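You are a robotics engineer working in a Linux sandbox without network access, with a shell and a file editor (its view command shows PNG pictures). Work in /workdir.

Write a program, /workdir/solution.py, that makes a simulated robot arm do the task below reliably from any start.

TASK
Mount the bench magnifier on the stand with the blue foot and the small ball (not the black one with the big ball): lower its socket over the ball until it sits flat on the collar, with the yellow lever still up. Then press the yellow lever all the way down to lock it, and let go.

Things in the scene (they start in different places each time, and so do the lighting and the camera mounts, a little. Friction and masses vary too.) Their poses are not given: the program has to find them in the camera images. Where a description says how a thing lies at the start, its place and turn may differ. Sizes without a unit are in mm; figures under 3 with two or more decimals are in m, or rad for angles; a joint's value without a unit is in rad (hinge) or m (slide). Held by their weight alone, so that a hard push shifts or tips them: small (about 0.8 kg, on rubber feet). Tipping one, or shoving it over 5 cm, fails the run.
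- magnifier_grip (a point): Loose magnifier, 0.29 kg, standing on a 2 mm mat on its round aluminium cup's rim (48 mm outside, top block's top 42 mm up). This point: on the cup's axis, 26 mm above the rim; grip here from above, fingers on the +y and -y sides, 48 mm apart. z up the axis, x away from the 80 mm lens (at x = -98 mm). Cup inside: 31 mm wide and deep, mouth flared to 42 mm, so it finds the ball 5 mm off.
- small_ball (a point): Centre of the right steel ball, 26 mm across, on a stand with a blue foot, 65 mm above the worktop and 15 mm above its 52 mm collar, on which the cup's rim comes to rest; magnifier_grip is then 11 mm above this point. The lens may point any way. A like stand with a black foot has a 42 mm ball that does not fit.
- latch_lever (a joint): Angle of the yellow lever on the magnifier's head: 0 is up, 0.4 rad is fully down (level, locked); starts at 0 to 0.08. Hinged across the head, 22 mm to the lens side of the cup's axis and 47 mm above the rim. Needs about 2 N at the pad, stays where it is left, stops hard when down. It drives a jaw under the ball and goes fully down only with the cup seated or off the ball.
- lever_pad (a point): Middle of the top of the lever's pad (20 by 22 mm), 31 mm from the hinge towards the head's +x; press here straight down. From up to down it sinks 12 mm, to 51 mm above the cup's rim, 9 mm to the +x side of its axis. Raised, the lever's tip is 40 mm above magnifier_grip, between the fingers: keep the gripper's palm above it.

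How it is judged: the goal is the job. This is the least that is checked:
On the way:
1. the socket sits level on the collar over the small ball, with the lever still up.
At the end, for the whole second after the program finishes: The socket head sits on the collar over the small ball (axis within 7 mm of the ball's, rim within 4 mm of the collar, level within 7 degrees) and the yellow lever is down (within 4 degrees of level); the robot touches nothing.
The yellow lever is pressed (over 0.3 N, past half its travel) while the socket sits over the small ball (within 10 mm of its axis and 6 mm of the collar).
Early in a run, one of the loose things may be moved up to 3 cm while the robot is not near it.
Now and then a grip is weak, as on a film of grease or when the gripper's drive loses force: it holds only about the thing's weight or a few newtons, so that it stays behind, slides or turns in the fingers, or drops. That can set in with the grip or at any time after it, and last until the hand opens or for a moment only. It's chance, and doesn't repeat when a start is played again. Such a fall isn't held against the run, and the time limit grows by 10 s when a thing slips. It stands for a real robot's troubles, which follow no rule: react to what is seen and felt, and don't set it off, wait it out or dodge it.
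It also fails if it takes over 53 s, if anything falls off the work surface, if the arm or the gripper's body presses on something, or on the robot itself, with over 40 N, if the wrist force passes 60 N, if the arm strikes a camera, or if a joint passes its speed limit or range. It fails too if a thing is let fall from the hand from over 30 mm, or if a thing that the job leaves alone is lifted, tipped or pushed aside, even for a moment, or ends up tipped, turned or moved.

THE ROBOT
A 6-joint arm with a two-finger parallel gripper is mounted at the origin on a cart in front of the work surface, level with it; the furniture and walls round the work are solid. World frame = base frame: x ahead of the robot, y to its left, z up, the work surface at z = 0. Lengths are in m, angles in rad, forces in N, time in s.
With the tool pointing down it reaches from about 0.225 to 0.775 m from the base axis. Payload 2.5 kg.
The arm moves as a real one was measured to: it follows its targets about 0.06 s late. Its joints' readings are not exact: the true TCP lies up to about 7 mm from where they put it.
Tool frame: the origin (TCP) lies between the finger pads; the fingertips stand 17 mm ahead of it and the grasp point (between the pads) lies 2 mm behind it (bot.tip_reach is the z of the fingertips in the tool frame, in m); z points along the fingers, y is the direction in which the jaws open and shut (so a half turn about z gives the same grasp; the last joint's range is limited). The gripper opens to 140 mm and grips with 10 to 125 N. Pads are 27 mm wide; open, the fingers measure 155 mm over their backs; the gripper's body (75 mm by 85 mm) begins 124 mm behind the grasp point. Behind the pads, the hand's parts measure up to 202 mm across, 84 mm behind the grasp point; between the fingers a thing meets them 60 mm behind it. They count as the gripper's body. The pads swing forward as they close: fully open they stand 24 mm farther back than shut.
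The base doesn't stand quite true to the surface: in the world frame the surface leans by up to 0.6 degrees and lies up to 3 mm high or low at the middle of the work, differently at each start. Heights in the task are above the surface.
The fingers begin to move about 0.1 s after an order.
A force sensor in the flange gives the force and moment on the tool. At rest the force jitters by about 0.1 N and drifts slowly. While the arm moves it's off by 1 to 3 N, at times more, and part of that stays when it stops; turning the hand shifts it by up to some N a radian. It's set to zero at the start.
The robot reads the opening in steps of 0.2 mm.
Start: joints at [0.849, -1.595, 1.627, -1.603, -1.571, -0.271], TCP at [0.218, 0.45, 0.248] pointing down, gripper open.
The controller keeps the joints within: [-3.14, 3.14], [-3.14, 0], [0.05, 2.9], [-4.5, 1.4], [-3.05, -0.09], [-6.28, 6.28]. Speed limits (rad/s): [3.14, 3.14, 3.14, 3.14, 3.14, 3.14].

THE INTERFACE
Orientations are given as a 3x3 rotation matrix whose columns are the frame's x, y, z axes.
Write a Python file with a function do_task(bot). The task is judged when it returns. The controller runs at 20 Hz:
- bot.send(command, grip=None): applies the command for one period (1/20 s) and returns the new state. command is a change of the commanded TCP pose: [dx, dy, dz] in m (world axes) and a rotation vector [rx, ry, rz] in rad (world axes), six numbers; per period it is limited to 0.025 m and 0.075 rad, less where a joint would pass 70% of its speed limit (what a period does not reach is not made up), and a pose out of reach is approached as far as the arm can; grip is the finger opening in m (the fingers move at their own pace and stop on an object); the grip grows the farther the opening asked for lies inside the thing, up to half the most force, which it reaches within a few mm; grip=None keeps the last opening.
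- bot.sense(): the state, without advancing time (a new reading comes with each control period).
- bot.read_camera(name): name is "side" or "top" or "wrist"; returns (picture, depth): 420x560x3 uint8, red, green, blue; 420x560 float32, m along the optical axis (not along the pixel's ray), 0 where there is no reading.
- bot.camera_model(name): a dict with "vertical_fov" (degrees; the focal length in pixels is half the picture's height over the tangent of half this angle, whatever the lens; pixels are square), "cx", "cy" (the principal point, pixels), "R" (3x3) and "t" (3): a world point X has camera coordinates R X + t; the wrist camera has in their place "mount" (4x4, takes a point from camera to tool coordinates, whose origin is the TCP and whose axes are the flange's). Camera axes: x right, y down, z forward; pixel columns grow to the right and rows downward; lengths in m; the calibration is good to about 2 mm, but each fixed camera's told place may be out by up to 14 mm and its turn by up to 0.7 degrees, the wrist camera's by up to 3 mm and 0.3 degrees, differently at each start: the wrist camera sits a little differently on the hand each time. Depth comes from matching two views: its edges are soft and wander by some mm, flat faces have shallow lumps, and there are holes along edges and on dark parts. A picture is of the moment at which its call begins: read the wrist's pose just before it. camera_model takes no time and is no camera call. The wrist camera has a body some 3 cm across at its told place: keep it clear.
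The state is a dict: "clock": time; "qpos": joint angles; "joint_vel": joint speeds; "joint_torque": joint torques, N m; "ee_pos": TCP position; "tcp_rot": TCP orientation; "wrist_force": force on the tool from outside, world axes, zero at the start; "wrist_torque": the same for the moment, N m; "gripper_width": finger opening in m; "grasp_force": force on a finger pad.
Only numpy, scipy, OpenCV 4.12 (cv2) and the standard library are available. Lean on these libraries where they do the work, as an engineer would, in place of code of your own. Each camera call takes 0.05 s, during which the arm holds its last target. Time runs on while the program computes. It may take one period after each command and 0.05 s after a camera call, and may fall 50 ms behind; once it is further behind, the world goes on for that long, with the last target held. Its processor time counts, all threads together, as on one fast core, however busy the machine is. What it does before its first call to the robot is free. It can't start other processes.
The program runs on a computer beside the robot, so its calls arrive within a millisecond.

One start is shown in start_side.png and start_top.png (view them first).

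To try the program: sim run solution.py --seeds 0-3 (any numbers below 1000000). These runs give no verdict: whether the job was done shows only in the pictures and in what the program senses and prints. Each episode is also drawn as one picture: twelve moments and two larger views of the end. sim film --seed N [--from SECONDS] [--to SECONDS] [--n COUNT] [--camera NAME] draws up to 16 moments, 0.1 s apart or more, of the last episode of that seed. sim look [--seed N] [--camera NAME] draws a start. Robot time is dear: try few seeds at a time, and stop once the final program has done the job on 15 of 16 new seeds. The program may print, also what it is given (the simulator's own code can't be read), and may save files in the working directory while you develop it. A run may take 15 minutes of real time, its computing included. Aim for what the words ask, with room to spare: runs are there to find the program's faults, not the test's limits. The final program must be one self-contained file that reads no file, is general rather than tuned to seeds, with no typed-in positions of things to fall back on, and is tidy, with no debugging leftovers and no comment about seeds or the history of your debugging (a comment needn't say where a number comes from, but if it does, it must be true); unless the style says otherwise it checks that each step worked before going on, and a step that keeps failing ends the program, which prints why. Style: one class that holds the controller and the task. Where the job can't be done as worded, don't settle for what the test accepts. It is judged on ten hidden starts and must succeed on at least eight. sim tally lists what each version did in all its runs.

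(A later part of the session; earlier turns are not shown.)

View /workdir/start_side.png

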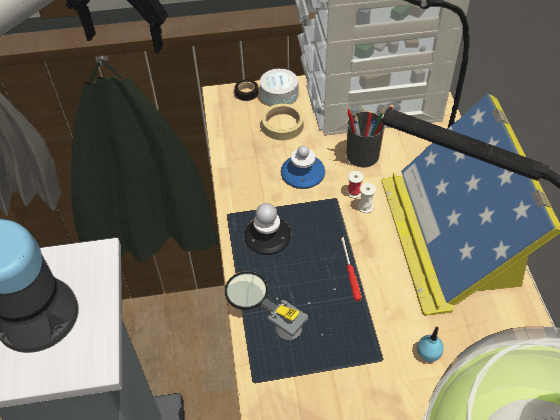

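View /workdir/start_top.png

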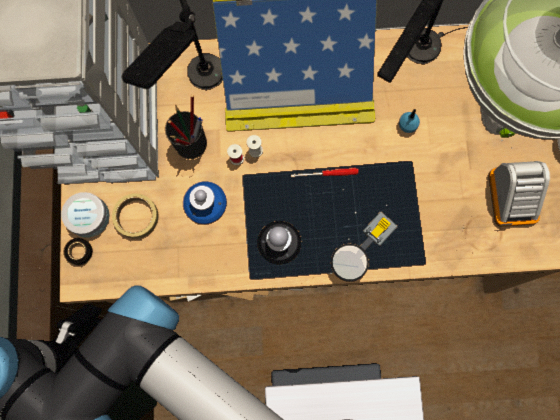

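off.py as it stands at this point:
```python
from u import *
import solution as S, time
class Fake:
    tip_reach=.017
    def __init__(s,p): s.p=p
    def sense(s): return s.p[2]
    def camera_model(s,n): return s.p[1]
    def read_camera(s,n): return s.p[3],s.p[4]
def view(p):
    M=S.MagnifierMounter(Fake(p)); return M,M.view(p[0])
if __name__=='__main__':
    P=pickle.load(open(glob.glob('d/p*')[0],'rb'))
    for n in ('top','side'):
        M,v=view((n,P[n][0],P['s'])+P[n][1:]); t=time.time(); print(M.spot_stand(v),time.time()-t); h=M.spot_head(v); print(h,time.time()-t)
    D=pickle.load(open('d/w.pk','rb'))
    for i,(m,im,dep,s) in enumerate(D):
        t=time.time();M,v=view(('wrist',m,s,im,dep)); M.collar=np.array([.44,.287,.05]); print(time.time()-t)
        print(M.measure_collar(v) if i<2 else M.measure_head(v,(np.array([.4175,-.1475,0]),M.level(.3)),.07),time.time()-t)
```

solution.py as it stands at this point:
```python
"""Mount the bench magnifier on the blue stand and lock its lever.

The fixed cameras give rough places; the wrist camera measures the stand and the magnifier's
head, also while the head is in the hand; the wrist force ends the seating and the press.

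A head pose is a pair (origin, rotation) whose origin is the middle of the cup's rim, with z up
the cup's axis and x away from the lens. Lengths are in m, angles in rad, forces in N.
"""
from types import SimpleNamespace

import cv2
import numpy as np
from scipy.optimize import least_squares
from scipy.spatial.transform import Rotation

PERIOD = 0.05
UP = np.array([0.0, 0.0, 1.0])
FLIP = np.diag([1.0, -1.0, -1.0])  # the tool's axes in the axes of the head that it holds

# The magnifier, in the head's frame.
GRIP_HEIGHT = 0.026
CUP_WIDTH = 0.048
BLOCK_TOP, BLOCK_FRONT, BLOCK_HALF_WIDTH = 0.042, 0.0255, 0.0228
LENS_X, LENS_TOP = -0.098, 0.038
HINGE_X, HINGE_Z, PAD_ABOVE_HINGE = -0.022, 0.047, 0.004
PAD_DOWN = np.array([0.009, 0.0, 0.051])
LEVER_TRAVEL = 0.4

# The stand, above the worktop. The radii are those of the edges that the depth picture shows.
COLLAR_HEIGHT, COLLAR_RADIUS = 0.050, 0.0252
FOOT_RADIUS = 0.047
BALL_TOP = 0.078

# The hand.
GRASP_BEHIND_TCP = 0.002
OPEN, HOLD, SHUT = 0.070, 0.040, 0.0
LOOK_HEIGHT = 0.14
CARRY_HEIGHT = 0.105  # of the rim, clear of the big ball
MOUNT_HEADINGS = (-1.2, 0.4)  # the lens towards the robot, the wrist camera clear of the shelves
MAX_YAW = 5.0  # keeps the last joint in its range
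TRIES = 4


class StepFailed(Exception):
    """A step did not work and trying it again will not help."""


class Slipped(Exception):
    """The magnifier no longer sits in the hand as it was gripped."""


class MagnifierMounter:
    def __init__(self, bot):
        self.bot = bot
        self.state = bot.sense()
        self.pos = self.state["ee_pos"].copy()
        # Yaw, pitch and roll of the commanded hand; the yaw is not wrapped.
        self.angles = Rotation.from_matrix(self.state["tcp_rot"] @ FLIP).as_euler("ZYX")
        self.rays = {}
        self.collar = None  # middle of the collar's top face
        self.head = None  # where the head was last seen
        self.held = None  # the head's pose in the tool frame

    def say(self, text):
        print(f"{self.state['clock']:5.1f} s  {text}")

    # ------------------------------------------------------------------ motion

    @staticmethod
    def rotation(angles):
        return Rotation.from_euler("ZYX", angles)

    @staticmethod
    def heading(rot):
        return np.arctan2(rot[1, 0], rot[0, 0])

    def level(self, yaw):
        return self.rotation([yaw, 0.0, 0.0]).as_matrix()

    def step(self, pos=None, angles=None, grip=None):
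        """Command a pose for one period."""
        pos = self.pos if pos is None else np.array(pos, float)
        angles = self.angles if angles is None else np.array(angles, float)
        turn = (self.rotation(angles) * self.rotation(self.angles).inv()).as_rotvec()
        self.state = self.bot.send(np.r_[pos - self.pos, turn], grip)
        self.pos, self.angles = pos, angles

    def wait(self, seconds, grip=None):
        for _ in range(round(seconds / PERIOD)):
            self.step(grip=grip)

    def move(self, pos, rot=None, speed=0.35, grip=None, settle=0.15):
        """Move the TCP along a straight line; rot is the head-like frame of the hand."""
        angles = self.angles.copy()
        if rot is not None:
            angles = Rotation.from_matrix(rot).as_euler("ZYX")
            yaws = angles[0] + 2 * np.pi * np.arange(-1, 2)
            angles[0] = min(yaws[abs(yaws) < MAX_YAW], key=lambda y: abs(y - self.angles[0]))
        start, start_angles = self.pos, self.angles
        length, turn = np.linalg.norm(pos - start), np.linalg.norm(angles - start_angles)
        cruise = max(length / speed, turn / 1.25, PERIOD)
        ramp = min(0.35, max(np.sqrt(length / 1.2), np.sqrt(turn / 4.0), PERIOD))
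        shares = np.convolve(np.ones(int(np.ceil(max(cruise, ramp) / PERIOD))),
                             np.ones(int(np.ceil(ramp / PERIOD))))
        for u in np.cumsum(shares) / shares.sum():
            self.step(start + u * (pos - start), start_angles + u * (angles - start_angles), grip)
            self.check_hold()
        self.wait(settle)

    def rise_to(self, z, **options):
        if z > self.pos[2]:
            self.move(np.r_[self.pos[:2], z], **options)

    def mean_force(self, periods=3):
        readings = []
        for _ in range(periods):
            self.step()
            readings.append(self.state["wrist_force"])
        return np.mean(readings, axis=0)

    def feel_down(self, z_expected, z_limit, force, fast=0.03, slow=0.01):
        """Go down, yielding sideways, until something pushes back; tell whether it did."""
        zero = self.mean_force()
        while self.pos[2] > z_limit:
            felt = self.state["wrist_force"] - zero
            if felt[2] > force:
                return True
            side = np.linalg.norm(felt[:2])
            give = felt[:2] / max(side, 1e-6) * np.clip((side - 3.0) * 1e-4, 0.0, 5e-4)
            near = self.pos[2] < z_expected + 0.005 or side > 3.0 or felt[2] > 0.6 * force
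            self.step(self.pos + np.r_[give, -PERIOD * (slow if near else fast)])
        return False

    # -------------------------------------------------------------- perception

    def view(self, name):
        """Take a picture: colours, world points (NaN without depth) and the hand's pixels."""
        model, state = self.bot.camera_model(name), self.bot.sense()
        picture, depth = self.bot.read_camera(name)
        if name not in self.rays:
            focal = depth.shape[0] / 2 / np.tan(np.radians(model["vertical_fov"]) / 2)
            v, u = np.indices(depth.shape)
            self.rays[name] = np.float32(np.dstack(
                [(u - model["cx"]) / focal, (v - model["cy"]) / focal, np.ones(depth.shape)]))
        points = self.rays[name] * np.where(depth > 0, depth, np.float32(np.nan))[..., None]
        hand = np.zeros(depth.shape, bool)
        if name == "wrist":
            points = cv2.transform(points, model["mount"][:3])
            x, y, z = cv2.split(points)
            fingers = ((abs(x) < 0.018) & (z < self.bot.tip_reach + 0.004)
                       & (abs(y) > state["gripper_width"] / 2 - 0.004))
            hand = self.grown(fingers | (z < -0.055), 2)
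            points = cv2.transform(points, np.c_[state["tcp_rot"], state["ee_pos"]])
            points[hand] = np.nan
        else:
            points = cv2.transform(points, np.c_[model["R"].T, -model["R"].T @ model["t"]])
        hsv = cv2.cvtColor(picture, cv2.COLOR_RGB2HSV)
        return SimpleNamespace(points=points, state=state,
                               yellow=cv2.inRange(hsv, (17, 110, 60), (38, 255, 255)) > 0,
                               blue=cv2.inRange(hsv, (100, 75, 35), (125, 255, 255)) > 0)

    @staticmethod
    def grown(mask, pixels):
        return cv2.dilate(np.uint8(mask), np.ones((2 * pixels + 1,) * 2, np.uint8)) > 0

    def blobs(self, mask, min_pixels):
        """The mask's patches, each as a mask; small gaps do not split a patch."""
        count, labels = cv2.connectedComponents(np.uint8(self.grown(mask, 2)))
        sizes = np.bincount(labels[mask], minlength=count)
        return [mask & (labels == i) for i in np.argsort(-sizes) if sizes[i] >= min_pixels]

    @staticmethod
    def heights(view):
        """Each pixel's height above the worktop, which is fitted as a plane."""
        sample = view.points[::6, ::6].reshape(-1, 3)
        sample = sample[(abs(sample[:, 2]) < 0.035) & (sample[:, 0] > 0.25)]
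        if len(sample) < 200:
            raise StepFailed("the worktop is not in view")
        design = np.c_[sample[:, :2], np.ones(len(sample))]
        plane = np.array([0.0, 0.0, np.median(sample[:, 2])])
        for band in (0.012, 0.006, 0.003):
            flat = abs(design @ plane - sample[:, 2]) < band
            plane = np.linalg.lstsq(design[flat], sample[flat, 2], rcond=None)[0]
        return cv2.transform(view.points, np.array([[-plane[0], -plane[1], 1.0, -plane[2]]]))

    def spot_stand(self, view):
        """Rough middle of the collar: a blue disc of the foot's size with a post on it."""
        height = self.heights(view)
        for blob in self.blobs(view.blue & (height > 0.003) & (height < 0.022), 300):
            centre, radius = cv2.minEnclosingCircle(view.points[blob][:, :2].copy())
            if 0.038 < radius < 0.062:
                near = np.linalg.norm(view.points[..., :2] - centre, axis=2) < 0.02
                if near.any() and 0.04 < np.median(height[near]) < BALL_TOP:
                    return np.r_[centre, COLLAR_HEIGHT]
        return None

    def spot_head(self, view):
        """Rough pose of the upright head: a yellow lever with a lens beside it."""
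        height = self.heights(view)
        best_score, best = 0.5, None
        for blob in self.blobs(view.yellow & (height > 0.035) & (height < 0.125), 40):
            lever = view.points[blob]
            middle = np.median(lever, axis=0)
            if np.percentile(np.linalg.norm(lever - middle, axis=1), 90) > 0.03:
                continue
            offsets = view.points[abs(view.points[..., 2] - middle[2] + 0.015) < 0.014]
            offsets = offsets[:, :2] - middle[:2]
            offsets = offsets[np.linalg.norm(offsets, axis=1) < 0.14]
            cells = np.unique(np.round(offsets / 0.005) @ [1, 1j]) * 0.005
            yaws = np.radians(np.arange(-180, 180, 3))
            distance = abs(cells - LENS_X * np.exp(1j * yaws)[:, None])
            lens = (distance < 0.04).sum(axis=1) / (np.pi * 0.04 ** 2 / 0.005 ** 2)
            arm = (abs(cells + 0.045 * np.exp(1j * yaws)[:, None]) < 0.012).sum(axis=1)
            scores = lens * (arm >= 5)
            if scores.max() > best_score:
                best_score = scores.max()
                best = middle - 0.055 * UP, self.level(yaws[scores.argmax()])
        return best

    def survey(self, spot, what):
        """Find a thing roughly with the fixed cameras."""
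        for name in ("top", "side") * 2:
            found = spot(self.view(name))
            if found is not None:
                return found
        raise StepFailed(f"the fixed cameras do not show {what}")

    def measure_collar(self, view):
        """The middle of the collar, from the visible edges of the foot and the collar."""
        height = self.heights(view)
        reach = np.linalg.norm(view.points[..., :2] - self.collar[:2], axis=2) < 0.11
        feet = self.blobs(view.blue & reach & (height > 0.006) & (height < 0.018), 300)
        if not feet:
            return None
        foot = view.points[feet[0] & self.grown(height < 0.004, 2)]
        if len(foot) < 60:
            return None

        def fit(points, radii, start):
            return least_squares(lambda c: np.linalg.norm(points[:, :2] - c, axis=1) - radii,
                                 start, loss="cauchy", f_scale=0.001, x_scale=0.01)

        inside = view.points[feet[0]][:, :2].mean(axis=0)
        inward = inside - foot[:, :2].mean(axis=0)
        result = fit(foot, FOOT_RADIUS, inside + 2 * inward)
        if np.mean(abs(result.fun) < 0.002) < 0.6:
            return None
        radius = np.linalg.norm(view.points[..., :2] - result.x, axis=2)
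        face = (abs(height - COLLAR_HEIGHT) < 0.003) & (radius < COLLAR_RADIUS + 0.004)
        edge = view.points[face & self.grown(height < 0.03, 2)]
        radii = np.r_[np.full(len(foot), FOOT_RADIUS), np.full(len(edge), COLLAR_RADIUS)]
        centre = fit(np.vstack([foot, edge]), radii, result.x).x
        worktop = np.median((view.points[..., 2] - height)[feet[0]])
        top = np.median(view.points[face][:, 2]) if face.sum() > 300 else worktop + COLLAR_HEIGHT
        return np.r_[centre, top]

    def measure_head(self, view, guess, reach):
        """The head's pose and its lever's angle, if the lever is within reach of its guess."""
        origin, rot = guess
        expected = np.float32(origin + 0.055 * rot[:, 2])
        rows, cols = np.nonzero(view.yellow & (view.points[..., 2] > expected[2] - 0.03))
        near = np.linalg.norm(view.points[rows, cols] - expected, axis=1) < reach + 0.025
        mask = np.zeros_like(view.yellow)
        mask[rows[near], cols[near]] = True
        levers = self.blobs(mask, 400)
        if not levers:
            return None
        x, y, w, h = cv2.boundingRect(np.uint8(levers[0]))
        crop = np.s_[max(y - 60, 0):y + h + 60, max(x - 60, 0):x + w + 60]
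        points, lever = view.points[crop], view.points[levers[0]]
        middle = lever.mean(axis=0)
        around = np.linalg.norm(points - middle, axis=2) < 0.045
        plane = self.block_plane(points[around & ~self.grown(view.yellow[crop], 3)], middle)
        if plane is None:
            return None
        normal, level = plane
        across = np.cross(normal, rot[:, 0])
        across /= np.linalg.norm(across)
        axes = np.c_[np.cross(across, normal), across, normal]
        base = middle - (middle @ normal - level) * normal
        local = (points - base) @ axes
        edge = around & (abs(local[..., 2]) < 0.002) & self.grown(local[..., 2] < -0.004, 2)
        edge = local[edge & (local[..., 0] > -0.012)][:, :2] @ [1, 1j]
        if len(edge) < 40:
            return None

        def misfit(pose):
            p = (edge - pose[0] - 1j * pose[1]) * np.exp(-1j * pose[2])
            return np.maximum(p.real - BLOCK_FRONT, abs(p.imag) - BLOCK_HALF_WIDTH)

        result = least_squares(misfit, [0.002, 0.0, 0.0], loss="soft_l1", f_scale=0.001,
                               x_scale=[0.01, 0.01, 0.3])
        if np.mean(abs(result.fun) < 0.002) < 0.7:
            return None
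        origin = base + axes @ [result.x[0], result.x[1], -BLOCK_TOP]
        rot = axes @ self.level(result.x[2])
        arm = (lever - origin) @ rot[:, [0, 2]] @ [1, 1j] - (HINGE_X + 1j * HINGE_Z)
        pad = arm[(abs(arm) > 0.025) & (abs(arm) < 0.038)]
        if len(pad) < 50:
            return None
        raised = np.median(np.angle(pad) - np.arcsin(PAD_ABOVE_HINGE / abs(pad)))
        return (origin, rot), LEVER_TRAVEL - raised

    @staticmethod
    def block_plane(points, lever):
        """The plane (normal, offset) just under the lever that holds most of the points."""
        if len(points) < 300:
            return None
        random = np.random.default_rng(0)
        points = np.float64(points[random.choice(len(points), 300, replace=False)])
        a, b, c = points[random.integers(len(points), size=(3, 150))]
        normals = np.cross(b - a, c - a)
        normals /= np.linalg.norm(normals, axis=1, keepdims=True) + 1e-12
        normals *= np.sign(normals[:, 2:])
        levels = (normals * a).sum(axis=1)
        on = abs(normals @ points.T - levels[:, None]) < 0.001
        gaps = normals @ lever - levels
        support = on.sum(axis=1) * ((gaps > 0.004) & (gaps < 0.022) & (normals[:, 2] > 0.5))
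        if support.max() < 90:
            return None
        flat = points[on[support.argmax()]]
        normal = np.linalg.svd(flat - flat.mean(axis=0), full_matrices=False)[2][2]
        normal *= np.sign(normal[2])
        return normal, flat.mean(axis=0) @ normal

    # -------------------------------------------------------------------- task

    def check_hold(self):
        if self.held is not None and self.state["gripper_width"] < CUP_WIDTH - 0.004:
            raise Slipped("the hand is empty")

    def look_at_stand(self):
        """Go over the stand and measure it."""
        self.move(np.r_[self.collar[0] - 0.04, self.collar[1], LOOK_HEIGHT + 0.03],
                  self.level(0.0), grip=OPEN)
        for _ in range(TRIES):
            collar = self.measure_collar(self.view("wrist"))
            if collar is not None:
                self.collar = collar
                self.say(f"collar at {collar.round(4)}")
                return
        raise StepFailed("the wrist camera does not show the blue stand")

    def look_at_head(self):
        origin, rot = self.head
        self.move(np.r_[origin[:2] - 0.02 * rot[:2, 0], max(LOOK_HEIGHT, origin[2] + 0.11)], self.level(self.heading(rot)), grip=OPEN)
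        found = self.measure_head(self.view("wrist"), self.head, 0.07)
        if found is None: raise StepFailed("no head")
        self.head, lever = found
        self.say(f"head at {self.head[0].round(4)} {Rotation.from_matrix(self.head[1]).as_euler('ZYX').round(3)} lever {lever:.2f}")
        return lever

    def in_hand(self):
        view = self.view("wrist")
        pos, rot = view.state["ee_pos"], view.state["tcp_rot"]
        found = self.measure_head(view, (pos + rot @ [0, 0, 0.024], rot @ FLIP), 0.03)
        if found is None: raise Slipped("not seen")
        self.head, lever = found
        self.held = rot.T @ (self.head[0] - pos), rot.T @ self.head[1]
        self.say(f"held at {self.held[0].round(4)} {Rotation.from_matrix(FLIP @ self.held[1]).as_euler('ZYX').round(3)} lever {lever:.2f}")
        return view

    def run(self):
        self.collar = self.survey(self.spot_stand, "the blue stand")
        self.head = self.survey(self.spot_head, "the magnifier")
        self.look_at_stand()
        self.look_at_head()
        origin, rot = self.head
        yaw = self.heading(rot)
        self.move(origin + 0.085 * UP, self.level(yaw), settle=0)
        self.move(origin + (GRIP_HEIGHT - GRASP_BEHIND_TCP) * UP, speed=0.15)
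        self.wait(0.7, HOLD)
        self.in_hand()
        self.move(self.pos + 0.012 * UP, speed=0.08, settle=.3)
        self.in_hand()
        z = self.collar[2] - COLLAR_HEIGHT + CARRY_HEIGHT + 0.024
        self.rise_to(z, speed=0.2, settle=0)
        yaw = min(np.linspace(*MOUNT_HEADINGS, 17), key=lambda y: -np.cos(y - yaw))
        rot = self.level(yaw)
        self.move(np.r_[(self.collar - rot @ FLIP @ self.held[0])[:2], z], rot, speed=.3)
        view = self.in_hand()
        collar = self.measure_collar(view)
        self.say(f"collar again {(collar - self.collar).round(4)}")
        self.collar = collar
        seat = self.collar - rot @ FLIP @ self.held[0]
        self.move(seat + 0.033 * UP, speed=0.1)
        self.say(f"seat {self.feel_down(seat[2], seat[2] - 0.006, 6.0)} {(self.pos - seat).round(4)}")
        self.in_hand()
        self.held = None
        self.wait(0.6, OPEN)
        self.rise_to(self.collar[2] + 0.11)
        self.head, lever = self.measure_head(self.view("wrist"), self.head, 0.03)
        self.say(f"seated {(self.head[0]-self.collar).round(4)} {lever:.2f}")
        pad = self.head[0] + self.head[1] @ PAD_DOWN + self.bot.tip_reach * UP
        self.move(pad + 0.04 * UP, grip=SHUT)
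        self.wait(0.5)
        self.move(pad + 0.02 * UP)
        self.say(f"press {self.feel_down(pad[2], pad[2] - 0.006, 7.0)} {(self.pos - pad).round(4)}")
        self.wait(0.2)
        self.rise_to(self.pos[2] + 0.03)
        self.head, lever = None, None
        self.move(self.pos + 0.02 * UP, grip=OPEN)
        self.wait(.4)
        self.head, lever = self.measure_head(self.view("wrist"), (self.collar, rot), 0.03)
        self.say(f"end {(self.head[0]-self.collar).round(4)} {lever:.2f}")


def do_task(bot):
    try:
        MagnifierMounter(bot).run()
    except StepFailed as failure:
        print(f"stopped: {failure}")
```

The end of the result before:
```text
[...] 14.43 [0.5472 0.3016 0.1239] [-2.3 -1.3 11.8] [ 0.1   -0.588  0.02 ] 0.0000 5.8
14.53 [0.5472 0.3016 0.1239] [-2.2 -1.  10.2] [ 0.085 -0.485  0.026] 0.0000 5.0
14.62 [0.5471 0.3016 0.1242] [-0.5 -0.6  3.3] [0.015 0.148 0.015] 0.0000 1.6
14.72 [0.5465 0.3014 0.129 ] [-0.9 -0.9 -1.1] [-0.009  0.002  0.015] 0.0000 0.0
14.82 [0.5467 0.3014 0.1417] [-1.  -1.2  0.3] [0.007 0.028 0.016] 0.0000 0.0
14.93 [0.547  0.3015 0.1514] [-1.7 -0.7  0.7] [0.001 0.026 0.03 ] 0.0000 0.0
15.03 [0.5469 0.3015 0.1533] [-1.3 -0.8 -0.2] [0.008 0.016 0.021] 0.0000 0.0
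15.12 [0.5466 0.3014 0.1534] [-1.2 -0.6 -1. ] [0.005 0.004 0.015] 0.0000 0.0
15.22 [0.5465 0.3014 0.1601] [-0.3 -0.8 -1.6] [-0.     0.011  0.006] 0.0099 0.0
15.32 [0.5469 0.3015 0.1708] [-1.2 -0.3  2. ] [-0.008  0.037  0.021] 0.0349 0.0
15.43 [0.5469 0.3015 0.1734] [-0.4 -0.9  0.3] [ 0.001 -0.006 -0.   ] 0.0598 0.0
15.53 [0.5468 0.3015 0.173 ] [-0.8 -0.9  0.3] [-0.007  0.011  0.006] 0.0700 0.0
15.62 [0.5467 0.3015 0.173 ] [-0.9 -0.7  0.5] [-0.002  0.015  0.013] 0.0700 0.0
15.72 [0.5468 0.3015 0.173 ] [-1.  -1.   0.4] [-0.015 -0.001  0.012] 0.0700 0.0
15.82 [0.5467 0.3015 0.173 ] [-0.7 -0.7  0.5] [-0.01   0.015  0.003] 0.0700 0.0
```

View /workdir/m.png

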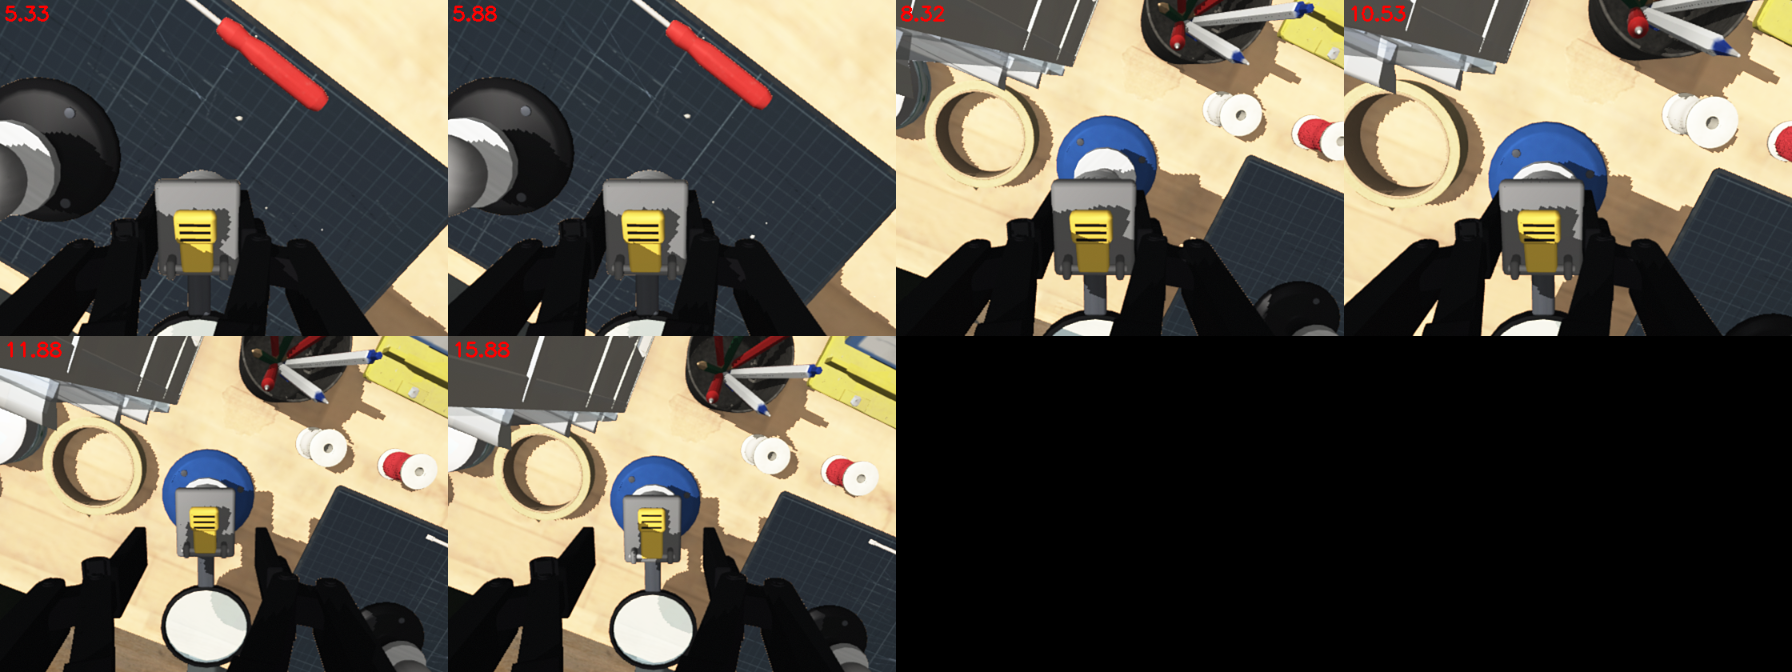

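```bash
cd /workdir; cat > a.py <<'E'
from off import *
for f,col in (('d/r215445462.pk',(.4584,.2786)),('d/r215442418.pk',(.5402,.3002)),('d/r215442318.pk',(.4724,.2993))):
    log,pics=pickle.load(open(f,'rb'))
    M,v=view(pics[0]); st=M.spot_stand(v); W=v.points+np.r_[np.array(col)-st[:2],0]
    print('off',np.array(col)-st[:2])
    for nm,k in (('lampR',(W[...,2]>.40)&(W[...,1]<0.05)&(W[...,1]>-.2)&(W[...,0]>.5)),('lampL',(W[...,2]>.40)&(W[...,1]>.15)&(W[...,1]<.36)&(W[...,0]>.5))):
        k=cv2.erode(np.uint8(k),np.ones((2,2)))>0
        P=W[k]; print(nm,P[np.argsort(P[:,0])[:15]].mean(0))
    for lo in (.1,.15,.2,.25,.3,.35,.4,.45,.5):
        k=(W[...,2]>lo)&(W[...,2]<lo+.05)&(W[...,0]>.5)&(W[...,1]>.1); P=W[k]; d=np.hypot(P[:,0]-.54,P[:,1]-.30); i=np.argsort(d)[:5]; print(lo,d[i].mean().round(3),P[i].mean(0))
E
python3 a.py
```

```text
off [ 0.011  -0.0163]
lampR [ 0.6047 -0.0779  0.472 ]
lampL [0.6206 0.2825 0.4697]
0.1 0.098 [0.6013 0.3766 0.1336]
0.15 0.097 [0.6011 0.3753 0.1638]
0.2 0.098 [0.6073 0.3714 0.2143]
0.25 0.1 [0.6117 0.3695 0.2695]
0.3 0.094 [0.5998 0.3723 0.3458]
0.35 0.091 [0.5959 0.3714 0.3691]
0.4 0.088 [0.6112 0.3238 0.4313]
0.45 0.082 [0.6202 0.2848 0.4688]
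0.5 0.1 [0.6168 0.3642 0.5147]
off [-0.0013  0.0205]
lampR [ 0.6059 -0.0552  0.4868]
lampL [0.6206 0.3049 0.4872]
0.1 0.119 [0.6298 0.3615 0.1132]
0.15 0.12 [0.6092 0.398  0.1621]
0.2 0.119 [0.6144 0.3932 0.2393]
0.25 0.119 [0.6093 0.3969 0.2539]
0.3 0.119 [0.6073 0.3985 0.3461]
0.35 0.111 [0.602  0.3927 0.3913]
0.4 0.108 [0.6235 0.356  0.4261]
0.45 0.08 [0.6195 0.3048 0.4883]
0.5 0.117 [0.6184 0.3865 0.5327]
off [0.0027 0.0095]
lampR [ 0.5982 -0.0713  0.4859]
lampL [0.614  0.287  0.4779]
0.1 0.096 [0.602  0.3731 0.1403]
0.15 0.096 [0.5994 0.3752 0.1681]
0.2 0.097 [0.601  0.3746 0.2276]
0.25 0.098 [0.5989 0.378  0.2523]
0.3 0.094 [0.5964 0.3757 0.3422]
0.35 0.09 [0.5931 0.3721 0.376 ]
0.4 0.086 [0.6256 0.2941 0.4453]
0.45 0.074 [0.6132 0.2876 0.4789]
0.5 0.098 [0.6082 0.3699 0.5166]
```

```bash
cd /workdir; cat > ed.py <<'E'
s=open('solution.py').read()
def rep(a,b):
    global s
    assert s.count(a)==1,(s.count(a),a); s=s.replace(a,b)
def span(a,b,new):
    global s
    i=s.index(a); j=s.index(b,i) if b else len(s); s=s[:i]+new+s[j:]
span("# The hand.","class MagnifierMounter",'''# The hand.
GRASP_BEHIND_TCP = 0.002
OPEN, HOLD, SHUT = 0.070, 0.040, 0.0
FIRM_GRIP = 25.0
MAX_STEP, MAX_TURN = 0.024, 0.073  # per period

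# The plan.
LOOK_HEIGHT = 0.15  # of the TCP; the wrist camera stays under the lamps
CARRY_HEIGHT = 0.11  # of the rim, clear of the big ball
MOUNT_HEADINGS = (-0.3, 0.1)  # the lens towards the robot, hand and camera clear of the shelves
MAX_YAW = 5.0  # keeps the last joint in its range
MAX_HELD_TILT = 0.35  # up to here the cup still goes over the ball
TRIES = 4


''')
span("        self.rays = {}","    def say",'''        self.start = self.pos.copy()
        self.rays = {}
        self.collar = None  # middle of the collar's top face
        self.head = None  # the head's pose when it was last seen
        self.lever = None  # the lever's angle when it was last seen
        self.held = None  # the head's pose in the tool frame, None if it was not seen there
        self.home = None  # where the head stood at the start: a place known to be free

''')
span("    def step(self","    def mean_force",'''    @staticmethod
    def tilt(rot):
        return np.arccos(min(abs(rot[2, 2]), 1.0))

    def step(self, pos=None, yaw=None, grip=None):
        """Command the hand, which always points down, towards a pose for one period."""
        shift = np.zeros(3) if pos is None else pos - self.pos
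        turn = 0.0 if yaw is None else yaw - self.yaw
        share = 1 / max(1.0, np.linalg.norm(shift) / MAX_STEP, abs(turn) / MAX_TURN)
        self.state = self.bot.send(share * np.r_[shift, 0.0, 0.0, turn], grip)
        self.pos, self.yaw = self.pos + share * shift, self.yaw + share * turn

    def wait(self, seconds, grip=None):
        for _ in range(round(seconds / PERIOD)):
            self.step(grip=grip)

    def move(self, pos, yaw=None, speed=0.35, grip=None, settle=0.15, watch=False):
        """Move the TCP along a straight line. With watch, stop and say False if the head slips."""
        start, start_yaw = self.pos, self.yaw
        yaws = (start_yaw if yaw is None else yaw) + 2 * np.pi * np.arange(-1, 2)
        yaw = min(yaws[abs(yaws) < MAX_YAW], key=lambda y: abs(y - start_yaw))
        length, turn = np.linalg.norm(pos - start), abs(yaw - start_yaw)
        ramp = min(0.35, max(np.sqrt(length / 1.2), np.sqrt(turn / 4.0), PERIOD))
        cruise = max(length / speed, turn / (1.15 if watch else 1.35), ramp)
        shares = np.convolve(np.ones(int(np.ceil(cruise / PERIOD))),
                             np.ones(int(np.ceil(ramp / PERIOD))))
        for i, u in enumerate(np.cumsum(shares) / shares.sum()):
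            if watch and i % 5 == 4:  # a picture takes the place of this period's command
                if not self.hold_is_steady():
                    return False
                continue
            self.step(start + u * (pos - start), start_yaw + u * (yaw - start_yaw), grip)
            if watch and self.hand_is_empty():
                return False
        while np.linalg.norm(pos - self.pos) + abs(yaw - self.yaw) > 1e-6:
            self.step(pos, yaw)
        self.wait(settle)
        if settle and np.linalg.norm(self.state["ee_pos"] - pos) > 0.008:
            raise RuntimeError(f"the arm did not get to {pos.round(3)}")
        return True

    def rise_to(self, z, **options):
        return z <= self.pos[2] or self.move(np.r_[self.pos[:2], z], **options)

''')
span("        # Yaw, pitch and roll","        self.start =",'''        self.yaw = self.heading(self.state["tcp_rot"])  # commanded, not wrapped
''')
span("    @staticmethod\n    def rotation","    @staticmethod\n    def heading","")
rep('''    def level(self, yaw):
        return self.rotation([yaw, 0.0, 0.0]).as_matrix()''','''    @staticmethod
    def level(yaw):
        return Rotation.from_rotvec(yaw * UP).as_matrix()''')
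rep("fast=0.03, slow=0.01","fast=0.02, slow=0.008")
rep("z_expected + 0.005","z_expected + 0.003")
rep('raise StepFailed("the worktop','raise RuntimeError("the worktop')
rep("best_score, best = 0.5, None","best_score, best = 0.25, None")
rep('''            offsets = view.points[abs(view.points[..., 2] - middle[2] + 0.015) < 0.014]
''','''            offsets = view.points[abs(view.points[..., 2] - middle[2] + 0.018) < 0.018]
''')
span("    def survey","    def measure_collar",'''    def survey(self, spot, what):
        """Find a thing roughly with the fixed cameras; if they miss it, clear their view."""
        for _ in range(2):
            for name in ("top", "side"):
                found = spot(self.view(name))
                if found is not None:
                    return found
            self.rise_to(LOOK_HEIGHT, settle=0)
            self.move(self.start)
        raise RuntimeError(f"the fixed cameras do not show {what}")

''')
span("        plane = self.block_plane","        base = middle",'''        block = around & ~self.grown(view.yellow[crop], 3)
        plane = self.block_plane(points, block, middle)
        if plane is None:
            return None
        normal, level = plane
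        # The lever lies along x and rises towards +x; once it is down, the guess gives the sense.
        along = np.linalg.svd(lever - middle, full_matrices=False)[2][0]
        along *= np.sign(along @ (normal if abs(along @ normal) > 0.15 else rot[:, 0]))
        across = np.cross(normal, along)
        across /= np.linalg.norm(across)
        axes = np.c_[np.cross(across, normal), across, normal]
''')
span("    @staticmethod\n    def block_plane",None,'''    def block_plane(self, points, candidates, lever):
        """The plane (normal, offset) just under the lever that holds most of the candidates."""
        if candidates.sum() < 300:
            return None
        random = np.random.default_rng(0)
        sample = np.float64(random.choice(points[candidates], 300, replace=False))
        a, b, c = sample[random.integers(len(sample), size=(3, 150))]
        normals = np.cross(b - a, c - a)
        normals /= np.linalg.norm(normals, axis=1, keepdims=True) + 1e-12
        normals *= np.sign(normals[:, 2:])
        levels = (normals * a).sum(axis=1)
        gaps = normals @ lever - levels
        support = (abs(normals @ sample.T - levels[:, None]) < 0.001).sum(axis=1)
        support *= (gaps > 0.004) & (gaps < 0.022) & (normals[:, 2] > 0.5)
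        if support.max() < 75:
            return None
        normal, level = normals[support.argmax()], levels[support.argmax()]
        for _ in range(2):  # refit without the rounded edges
            above = points @ normal - level
            flat = points[candidates & (abs(above) < 0.0015) & ~self.grown(abs(above) > 0.003, 3)]
            if len(flat) < 150:
                return None
            normal = np.linalg.svd(flat - flat.mean(axis=0), full_matrices=False)[2][2]
            normal *= np.sign(normal[2])
            level = flat.mean(axis=0) @ normal
        return normal, level

    def see_head(self, guess, reach, pictures=2):
        """Measure the head with the wrist camera; return the view that showed it, or None."""
        for _ in range(pictures):
            view = self.view("wrist")
            found = self.measure_head(view, guess, reach)
            if found is not None:
                self.head, self.lever = found
                return view
        return None

    def see_collar(self):
        """Measure the collar with the wrist camera; return how far it has moved, or None."""
        for _ in range(2):
            collar = self.measure_collar(self.view("wrist"))
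            if collar is not None:
                moved, self.collar = np.linalg.norm(collar - self.collar), collar
                return moved
        return None

    # ------------------------------------------------------------------ checks

    def hand_is_empty(self):
        return self.state["gripper_width"] < CUP_WIDTH - 0.005

    def hold_is_steady(self):
        """Measure the head in the hand and tell whether it still sits as it did."""
        before = self.held
        if before is None or self.hand_is_empty():
            return False
        state = self.bot.sense()
        guess = state["ee_pos"] + state["tcp_rot"] @ before[0], state["tcp_rot"] @ before[1]
        view = self.see_head(guess, 0.04)
        if view is None:
            self.held = None
            return False
        pos, rot = view.state["ee_pos"], view.state["tcp_rot"]
        now = rot.T @ (self.head[0] - pos), rot.T @ self.head[1]
        if np.linalg.norm(now[0] - before[0]) < 0.004 and self.tilt(now[1].T @ before[1]) < 0.08:
            return True
        self.held = now
        return False

    def can_be_mounted(self):
        """Is the head still in the hand, upright enough and with enough of it between the pads?"""
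        return (self.held is not None and not self.hand_is_empty()
                and self.tilt(self.held[1]) < MAX_HELD_TILT and self.held[0][2] < 0.047)

    def is_seated(self, tilt_allowed=0.09):
        """Was the head last seen over the ball, with its rim on the collar?"""
        origin, rot = self.head
        tilt = self.tilt(rot)
        offset = origin - self.collar
        return (tilt < tilt_allowed and np.linalg.norm(offset[:2]) < 0.0055 + 0.015 * tilt
                and abs(offset[2] - CUP_WIDTH / 2 * np.sin(tilt)) < 0.003)

    # -------------------------------------------------------------------- task

    def find_stand(self):
        """Measure the stand from its near side."""
        self.move(np.r_[self.collar[0] - 0.045, self.collar[1], LOOK_HEIGHT], 0.0, grip=OPEN)
        if self.see_collar() is None:
            raise RuntimeError("the wrist camera does not show the blue stand")
        self.say(f"the collar is at {self.collar.round(3)}")

    def find_head(self):
        """Measure the head from the near side of its last place, or else of a surveyed one."""
        for _ in range(TRIES):
            origin = self.head[0]
            self.rise_to(LOOK_HEIGHT, settle=0)
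            self.move(np.r_[origin[0] - 0.05, origin[1], self.pos[2]], 0.0)
            if self.see_head(self.head, 0.1):
                self.say(f"the head is at {self.head[0].round(3)}")
                return
            self.head = self.survey(self.spot_head, "the magnifier standing upright")
        raise RuntimeError("the wrist camera does not show the magnifier standing upright")

    def grip_head(self):
        """Grip the cup from above; tell whether the grip is firm."""
        for _ in range(TRIES):
            origin, rot = self.head
            over = origin + GRIP_HEIGHT * rot[:, 2]
            self.move(over + 0.075 * UP, self.heading(rot))
            view = self.see_head(self.head, 0.05)
            if view is None:
                return False
            if np.linalg.norm(self.head[0] - origin) < 0.008:
                break
        else:
            return False
        origin, rot = self.head
        tcp = origin + GRIP_HEIGHT * rot[:, 2] - GRASP_BEHIND_TCP * UP
        local = (view.points - np.float32(tcp)) @ np.float32(self.level(self.heading(rot)))
        under = (abs(local[..., 0]) < 0.016) & (abs(abs(local[..., 1]) - OPEN / 2 - 0.005) < 0.007)
        if under.sum() > 50:  # stay above whatever lies under the fingertips
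            extra = np.percentile(local[under][:, 2], 92) + self.bot.tip_reach + 0.003
            if extra > 0.022:
                raise RuntimeError("there is no room for the fingers beside the cup")
            tcp[2] += max(extra, 0.0)
        self.move(np.r_[tcp[:2], self.pos[2] - 0.01], self.heading(rot), settle=0)
        self.move(tcp, speed=0.15)
        self.wait(0.45, HOLD)
        hand = self.state["tcp_rot"]
        self.held = hand.T @ (origin - self.state["ee_pos"]), hand.T @ rot
        self.hold_is_steady()  # the pads may have moved the head as they closed
        return self.state["grasp_force"] > FIRM_GRIP and self.held is not None

    def tcp_for(self, origin, yaw):
        """The TCP that puts the held head's rim at origin."""
        return origin - self.level(yaw) @ FLIP @ self.held[0]

    def carry_z(self):
        hanging = self.held[0][2] if self.held is not None else 0.045
        return self.collar[2] - COLLAR_HEIGHT + CARRY_HEIGHT + hanging

    def lift(self):
        """Lift the head a little, then to the carrying height; tell whether it came along."""
        self.move(self.pos + 0.012 * UP, speed=0.1)
        return (self.hold_is_steady() and self.state["grasp_force"] > FIRM_GRIP
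                and self.rise_to(self.carry_z(), speed=0.2, settle=0, watch=True))

    def over_ball(self, yaw):
        """The TCP at which the held cup's bore is centred on the ball and its rim on the collar."""
        axis = self.level(yaw) @ FLIP @ self.held[1][:, 2]
        rim = self.collar + np.r_[-0.015 * axis[:2], CUP_WIDTH / 2 * np.linalg.norm(axis[:2])]
        return self.tcp_for(rim, yaw)

    def carry_and_seat(self):
        """Take the held head over the ball and lower it; tell whether its rim is on the collar."""
        yaw = np.clip((self.yaw + np.pi) % (2 * np.pi) - np.pi, *MOUNT_HEADINGS)
        if not (self.rise_to(self.carry_z() - 0.002, settle=0, watch=True)
                and self.move(np.r_[self.over_ball(yaw)[:2], self.carry_z()], yaw, 0.28, watch=True)):
            return False
        moved = self.see_collar()
        if moved is None:  # the head hides the stand
            self.move(self.pos - [0.04, 0.0, 0.0], speed=0.2)
            moved = self.see_collar()
            if moved is None:
                return False
        if moved > 0.005:
            self.say(f"the stand has moved by {moved * 1000:.0f} mm")
            self.move(np.r_[self.over_ball(yaw)[:2], self.pos[2]], speed=0.2)
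            self.see_collar()
        if not self.hold_is_steady():
            return False
        seat = self.over_ball(yaw)
        self.move(seat + (BALL_TOP - COLLAR_HEIGHT - 0.002) * UP, speed=0.08, settle=0.1)
        if self.hand_is_empty():
            return False
        self.feel_down(seat[2], seat[2] - 0.005, force=5.5)
        self.hold_is_steady()
        return self.held is not None and self.is_seated(MAX_HELD_TILT + 0.1)

    def put_back(self):
        """Stand the held head where it first stood."""
        home, rot = self.home
        if np.linalg.norm(self.pos[:2] - home[:2]) > 0.02:
            self.rise_to(self.carry_z(), settle=0)
            self.move(np.r_[home[:2], self.pos[2]], self.heading(rot), speed=0.25)
        self.hold_is_steady()
        if self.hand_is_empty():
            return
        reach = CUP_WIDTH / 2 - LENS_X + 0.04  # no part of the magnifier hangs lower than this
        if self.held is not None:
            origin, held_rot = self.held
            outline = np.array([[0.024, 0, 0], [-0.024, 0, 0], [LENS_X - 0.04, 0, LENS_TOP - 0.008]])
            reach = (origin + outline @ held_rot.T)[:, 2].max()
        if self.pos[2] > home[2] + reach + 0.01:
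            self.move(np.r_[self.pos[:2], home[2] + reach + 0.008], speed=0.15)
        lowest = home[2] + GRIP_HEIGHT - GRASP_BEHIND_TCP - 0.002
        self.feel_down(lowest, lowest, force=12.0, fast=0.025, slow=0.015)

    def let_go(self):
        self.held = None
        self.wait(0.4, OPEN)
        if self.state["gripper_width"] < OPEN - 0.005:
            raise RuntimeError("the hand does not open")
        self.rise_to(LOOK_HEIGHT)

    def try_to_mount(self):
        """Grip the head, seat it if the grip holds and put it back if not, then let go."""
        if self.grip_head() and self.lift():
            for _ in range(2 * TRIES):
                if not self.can_be_mounted():
                    break
                if self.carry_and_seat():
                    self.say("the rim is on the collar")
                    self.let_go()
                    return
                self.say("the head has shifted in the hand or is not seated")
        if self.state["gripper_width"] < OPEN - 0.005 and not self.hand_is_empty():
            self.say("the grip does not hold the head properly: putting it back")
            self.put_back()
        else:
            self.say("the head is not in the hand")
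        self.let_go()

    def press_lever(self, force):
        """Press the pad with the shut fingers, then open them above it."""
        origin, rot = self.head
        down = origin + rot @ PAD_DOWN + self.bot.tip_reach * UP
        self.move(np.r_[down[:2], self.pos[2]], self.heading(rot), grip=SHUT)
        self.wait(0.3, SHUT)
        if self.state["gripper_width"] > 0.004:
            raise RuntimeError("the fingers do not shut")
        self.move(down + 0.02 * UP, speed=0.1)
        self.feel_down(down[2], down[2] - 0.007, force)
        self.wait(0.2)
        self.rise_to(LOOK_HEIGHT, speed=0.15)
        self.wait(0.5, OPEN)

    def run(self):
        self.collar = self.survey(self.spot_stand, "the blue stand")
        self.head = self.survey(self.spot_head, "the magnifier")
        self.find_stand()
        self.find_head()
        self.home = self.head
        mounts = presses = 0
        while not (self.is_seated() and self.lever > LEVER_TRAVEL - 0.04):
            if self.is_seated():
                if presses == TRIES:
                    raise RuntimeError("the lever does not go all the way down")
                self.press_lever(force=7.0 + 3.0 * presses)
                presses += 1
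            else:
                if self.lever > LEVER_TRAVEL / 2:
                    raise RuntimeError("the lever is down while the cup is not seated")
                if mounts == TRIES:
                    raise RuntimeError("the magnifier could not be seated on the stand")
                self.try_to_mount()
                mounts += 1
            if not self.see_head(self.head, 0.05):
                self.find_head()
            if np.linalg.norm(self.head[0][:2] - self.collar[:2]) < 0.03:
                self.see_collar()
            self.say(f"the rim is {((self.head[0] - self.collar) * 1000).round(1)} mm from the "
                     f"collar, tilt {self.tilt(self.head[1]):.2f}, lever {self.lever:.2f}")
        self.say("mounted and locked")


def do_task(bot):
    try:
        MagnifierMounter(bot).run()
    except RuntimeError as failure:
        print(f"stopped: {failure}")
''')
open('solution.py','w').write(s)
E
python3 ed.py; cat > a.py <<'E'
from off import *
import sys
for f in sys.argv[1:]:
    log,pics=pickle.load(open(f,'rb'))
    for p in pics:
        if p[0]!='wrist': continue
        M,v=view(p); s=p[2]; t=time.time()
        r=M.measure_head(v,(s['ee_pos']-[0,0,.06 if s['gripper_width']<.06 else .11],s['tcp_rot']@S.FLIP),.1)
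        if r: 
            (o,R),l=r; print('%.2f'%s['clock'],s['tcp_rot'].T@(o-s['ee_pos']),S.Rotation.from_matrix(S.FLIP@s['tcp_rot'].T@R).as_euler('ZYX').round(3),'%.3f'%l,'%.3f'%(time.time()-t))
        else: print('%.2f'%s['clock'],None)
E
python3 a.py d/r2154*
```

```text
1.52 None
3.27 [ 0.0228 -0.0074  0.134 ] [-0.048 -0.038  0.001] 0.053 0.024
5.27 [0.0014 0.0017 0.0243] [-0.    -0.035 -0.001] 0.038 0.027
5.82 [ 0.0013 -0.0011  0.0243] [ 0.007 -0.032  0.003] 0.040 0.022
8.52 [0.0015 0.0013 0.0243] [ 0.009 -0.037  0.002] 0.040 0.024
10.77 [0.0009 0.0012 0.0241] [ 0.005 -0.024  0.002] 0.040 0.023
12.12 [-0.0002  0.0004  0.1104] [-0.003 -0.012  0.01 ] 0.044 0.020
16.37 [-0.0084 -0.0005  0.1146] [-0.    -0.012  0.009] 0.407 0.020
1.75 None
3.33 [ 0.0097 -0.0012  0.1354] [ 0.001 -0.008 -0.005] 0.070 0.019
5.33 [-0.0002  0.0022  0.0239] [-0.002 -0.008 -0.001] 0.062 0.020
5.88 [0.0008 0.0027 0.0242] [ 0.001 -0.03  -0.003] 0.059 0.020
8.32 [0.0007 0.0001 0.0242] [-0.007 -0.028 -0.002] 0.061 0.022
10.53 [0.0008 0.0003 0.0243] [ 0.004 -0.032 -0.002] 0.059 0.022
11.88 [-0.0003  0.0016  0.1106] [-0.003 -0.028 -0.005] 0.064 0.019
15.88 [-0.0081 -0.      0.1169] [-0.016 -0.02  -0.002] 0.402 0.018
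1.50 None
3.30 [0.0222 0.0194 0.1321] [ 0.003 -0.017 -0.   ] 0.066 0.020
5.30 [ 0.0016 -0.0017  0.0248] [ 0.007 -0.019 -0.009] 0.052 0.022
5.85 [ 0.0015 -0.0013  0.0248] [ 0.013 -0.018 -0.013] 0.052 0.021
8.60 [ 0.0016 -0.0009  0.0248] [-0.    -0.02  -0.013] 0.054 0.022
11.12 [ 0.0016 -0.      0.0248] [ 0.01  -0.019 -0.009] 0.054 0.021
12.47 [-0.0001 -0.0015  0.1102] [ 0.019 -0.001  0.003] 0.063 0.018
16.52 [-0.0078  0.0002  0.1156] [ 0.002 -0.022  0.002] 0.402 0.022
```

```bash
cd /workdir; cat > edlib.py <<'E'
s=open('solution.py').read()
def rep(a,b):
    global s
    assert s.count(a)==1,(s.count(a),a); s=s.replace(a,b)
def span(a,b,new):
    global s
    i=s.index(a); j=s.index(b,i) if b else len(s); s=s[:i]+new+s[j:]
def save(): open('solution.py','w').write(s)
E
python3 - <<'E'
from edlib import *
rep('''        before = self.held
        if before is None or self.hand_is_empty():
            return False
        state = self.bot.sense()
        guess = state["ee_pos"] + state["tcp_rot"] @ before[0], state["tcp_rot"] @ before[1]
        view = self.see_head(guess, 0.04)
''','''        if self.hand_is_empty():
            return False
        before, state = self.planned, self.bot.sense()
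        guess = state["ee_pos"] + state["tcp_rot"] @ before[0], state["tcp_rot"] @ before[1]
        view = self.see_head(guess, 0.04)
''')
rep('''        now = rot.T @ (self.head[0] - pos), rot.T @ self.head[1]
''','''        now = self.held = rot.T @ (self.head[0] - pos), rot.T @ self.head[1]
''')
rep("        self.held = now\n","        self.planned = now\n")
rep("        self.held = hand.T @ (origin","        self.planned = hand.T @ (origin")
rep('''        self.hold_is_steady()  # the pads may have moved the head as they closed
        return self.state["grasp_force"] > FIRM_GRIP and self.held is not None
''','''        self.hold_is_steady()  # the pads may have moved the head as they closed
        self.planned = self.held or self.planned
        return self.state["grasp_force"] > FIRM_GRIP and self.held is not None
''')
rep("        self.home = None","        self.planned = None  # the pose in the tool frame against which slip is measured\n        self.home = None")
save()
E
cat solution.py hook.py > dev.py; sim run dev.py --seeds 4-11
```

```text
seed 4: ran (18.35 s, 0.05 s of it while the program computed)
  peaks (forces smoothed over 0.04 s; joint_speed as a share of its limit): {'wrist_N': 8.73, 'joint_speed': 0.61}
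  printed:
      1.5 s  the collar is at [0.534 0.282 0.055]
      2.9 s  the head is at [ 0.461 -0.018  0.006]
     12.5 s  the rim is on the collar
     13.6 s  the rim is [-1.4  0.9  0.3] mm from the collar, tilt 0.00, lever 0.04
     16.9 s  the rim is [-1.2  0.8  0.1] mm from the collar, tilt 0.00, lever 0.40
     16.9 s  mounted and locked
    /workdir/d/r215866560.pk
seed 5: ran (29.82 s, 0.23 s of it while the program computed)
  peaks (forces smoothed over 0.04 s; joint_speed as a share of its limit): {'wrist_N': 14.8, 'joint_speed': 0.63}
  printed:
      1.6 s  the collar is at [0.547 0.283 0.056]
      3.4 s  the head is at [ 0.516 -0.148  0.003]
      8.1 s  the grip does not hold the head properly: putting it back
     13.5 s  the head is at [ 0.517 -0.147  0.003]
     13.5 s  the rim is [ -30.5 -430.   -52.6] mm from the collar, tilt 0.03, lever 0.09
     23.6 s  the rim is on the collar
     24.7 s  the rim is [-0.6 -0.1 -0.5] mm from the collar, tilt 0.03, lever 0.07
     28.3 s  the rim is [-1.3 -0.4 -0.5] mm from the collar, tilt 0.02, lever 0.40
     28.3 s  mounted and locked
    /workdir/d/r215910868.pk
seed 6: ran (19.13 s, 0.18 s of it while the program computed)
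  peaks (forces smoothed over 0.04 s; joint_speed as a share of its limit): {'wrist_N': 10.26, 'joint_speed': 0.43}
  printed:
      1.4 s  the collar is at [0.437 0.284 0.06 ]
      3.2 s  the head is at [ 0.445 -0.136  0.011]
     12.7 s  the rim is on the collar
     13.8 s  the rim is [-1.1 -0.4 -0.2] mm from the collar, tilt 0.00, lever 0.05
     17.7 s  the rim is [-0.6 -0.9 -0.3] mm from the collar, tilt 0.02, lever 0.40
     17.7 s  mounted and locked
    /workdir/d/r215866350.pk
seed 7: ran (18.6 s, 0.2 s of it while the program computed)
  peaks (forces smoothed over 0.04 s; joint_speed as a share of its limit): {'wrist_N': 11.04, 'joint_speed': 0.43}
  printed:
      1.4 s  the collar is at [0.426 0.279 0.059]
      3.0 s  the head is at [ 0.421 -0.064  0.007]
      9.2 s  the stand has moved by 24 mm
     12.3 s  the rim is on the collar
     13.3 s  the rim is [-0.5  0.3 -0.8] mm from the collar, tilt 0.03, lever 0.03
     17.1 s  the rim is [-1.3  0.7 -0.2] mm from the collar, tilt 0.01, lever 0.40
     17.1 s  mounted and locked
    /workdir/d/r215869627.pk
seed 8: ran (17.65 s, 0.2 s of it while the program computed)
  peaks (forces smoothed over 0.04 s; joint_speed as a share of its limit): {'wrist_N': 9.82, 'joint_speed': 0.5}
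  printed:
      1.4 s  the collar is at [0.441 0.315 0.055]
      3.1 s  the head is at [ 0.492 -0.053  0.007]
     11.2 s  the rim is on the collar
     12.3 s  the rim is [-0.6 -0.  -0.2] mm from the collar, tilt 0.00, lever 0.02
     16.2 s  the rim is [-0.9  0.  -0.3] mm from the collar, tilt 0.02, lever 0.40
     16.2 s  mounted and locked
    /workdir/d/r215976393.pk
seed 9: ran (17.97 s, 0.12 s of it while the program computed)
  peaks (forces smoothed over 0.04 s; joint_speed as a share of its limit): {'wrist_N': 10.69, 'joint_speed': 0.42}
  printed:
      1.7 s  the collar is at [0.578 0.255 0.055]
      3.4 s  the head is at [ 0.441 -0.093  0.008]
     11.6 s  the rim is on the collar
     12.6 s  the rim is [-0.7 -0.8 -0.3] mm from the collar, tilt 0.01, lever 0.05
     16.5 s  the rim is [-1.1 -0.5 -0.3] mm from the collar, tilt 0.03, lever 0.40
     16.5 s  mounted and locked
    /workdir/d/r215983897.pk
seed 10: ran (27.82 s, 0.07 s of it while the program computed)
  peaks (forces smoothed over 0.04 s; joint_speed as a share of its limit): {'wrist_N': 10.67, 'joint_speed': 0.67}
  printed:
      1.6 s  the collar is at [0.546 0.253 0.056]
      3.1 s  the head is at [ 0.484 -0.083  0.006]
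      7.2 s  the grip does not hold the head properly: putting it back
     12.5 s  the head is at [ 0.482 -0.082  0.006]
     12.5 s  the rim is [ -64.3 -335.2  -50.1] mm from the collar, tilt 0.02, lever 0.06
     18.4 s  the stand has moved by 18 mm
     21.8 s  the rim is on the collar
     22.9 s  the rim is [ 0.2 -2.3 -0.4] mm from the collar, tilt 0.02, lever 0.06
     26.4 s  the rim is [-0.2 -2.4 -0.2] mm from the collar, tilt 0.01, lever 0.40
     26.4 s  mounted and locked
    /workdir/d/r216026783.pk
seed 11: ran (17.75 s, 0.05 s of it while the program computed)
  peaks (forces smoothed over 0.04 s; joint_speed as a share of its limit): {'wrist_N': 10.17, 'joint_speed': 0.65}
  printed:
      1.4 s  the collar is at [0.518 0.271 0.051]
      2.9 s  the head is at [ 0.522 -0.047  0.003]
     11.4 s  the rim is on the collar
     12.6 s  the rim is [ 0.7 -2.2 -0.6] mm from the collar, tilt 0.04, lever 0.04
     16.4 s  the rim is [-0.3 -1.9 -0.5] mm from the collar, tilt 0.03, lever 0.40
     16.4 s  mounted and locked
    /workdir/d/r216007328.pk
seed 4 drawn, picture: /workdir/pics/film_13_4.png
seed 5 drawn, picture: /workdir/pics/film_13_5.png
seed 6 drawn, picture: /workdir/pics/film_13_6.png
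seed 7 drawn, picture: /workdir/pics/film_13_7.png
seed 8 drawn, picture: /workdir/pics/film_13_8.png
seed 9 drawn, picture: /workdir/pics/film_13_9.png
seed 10 drawn, picture: /workdir/pics/film_13_10.png
seed 11 drawn, picture: /workdir/pics/film_13_11.png
8 run
```

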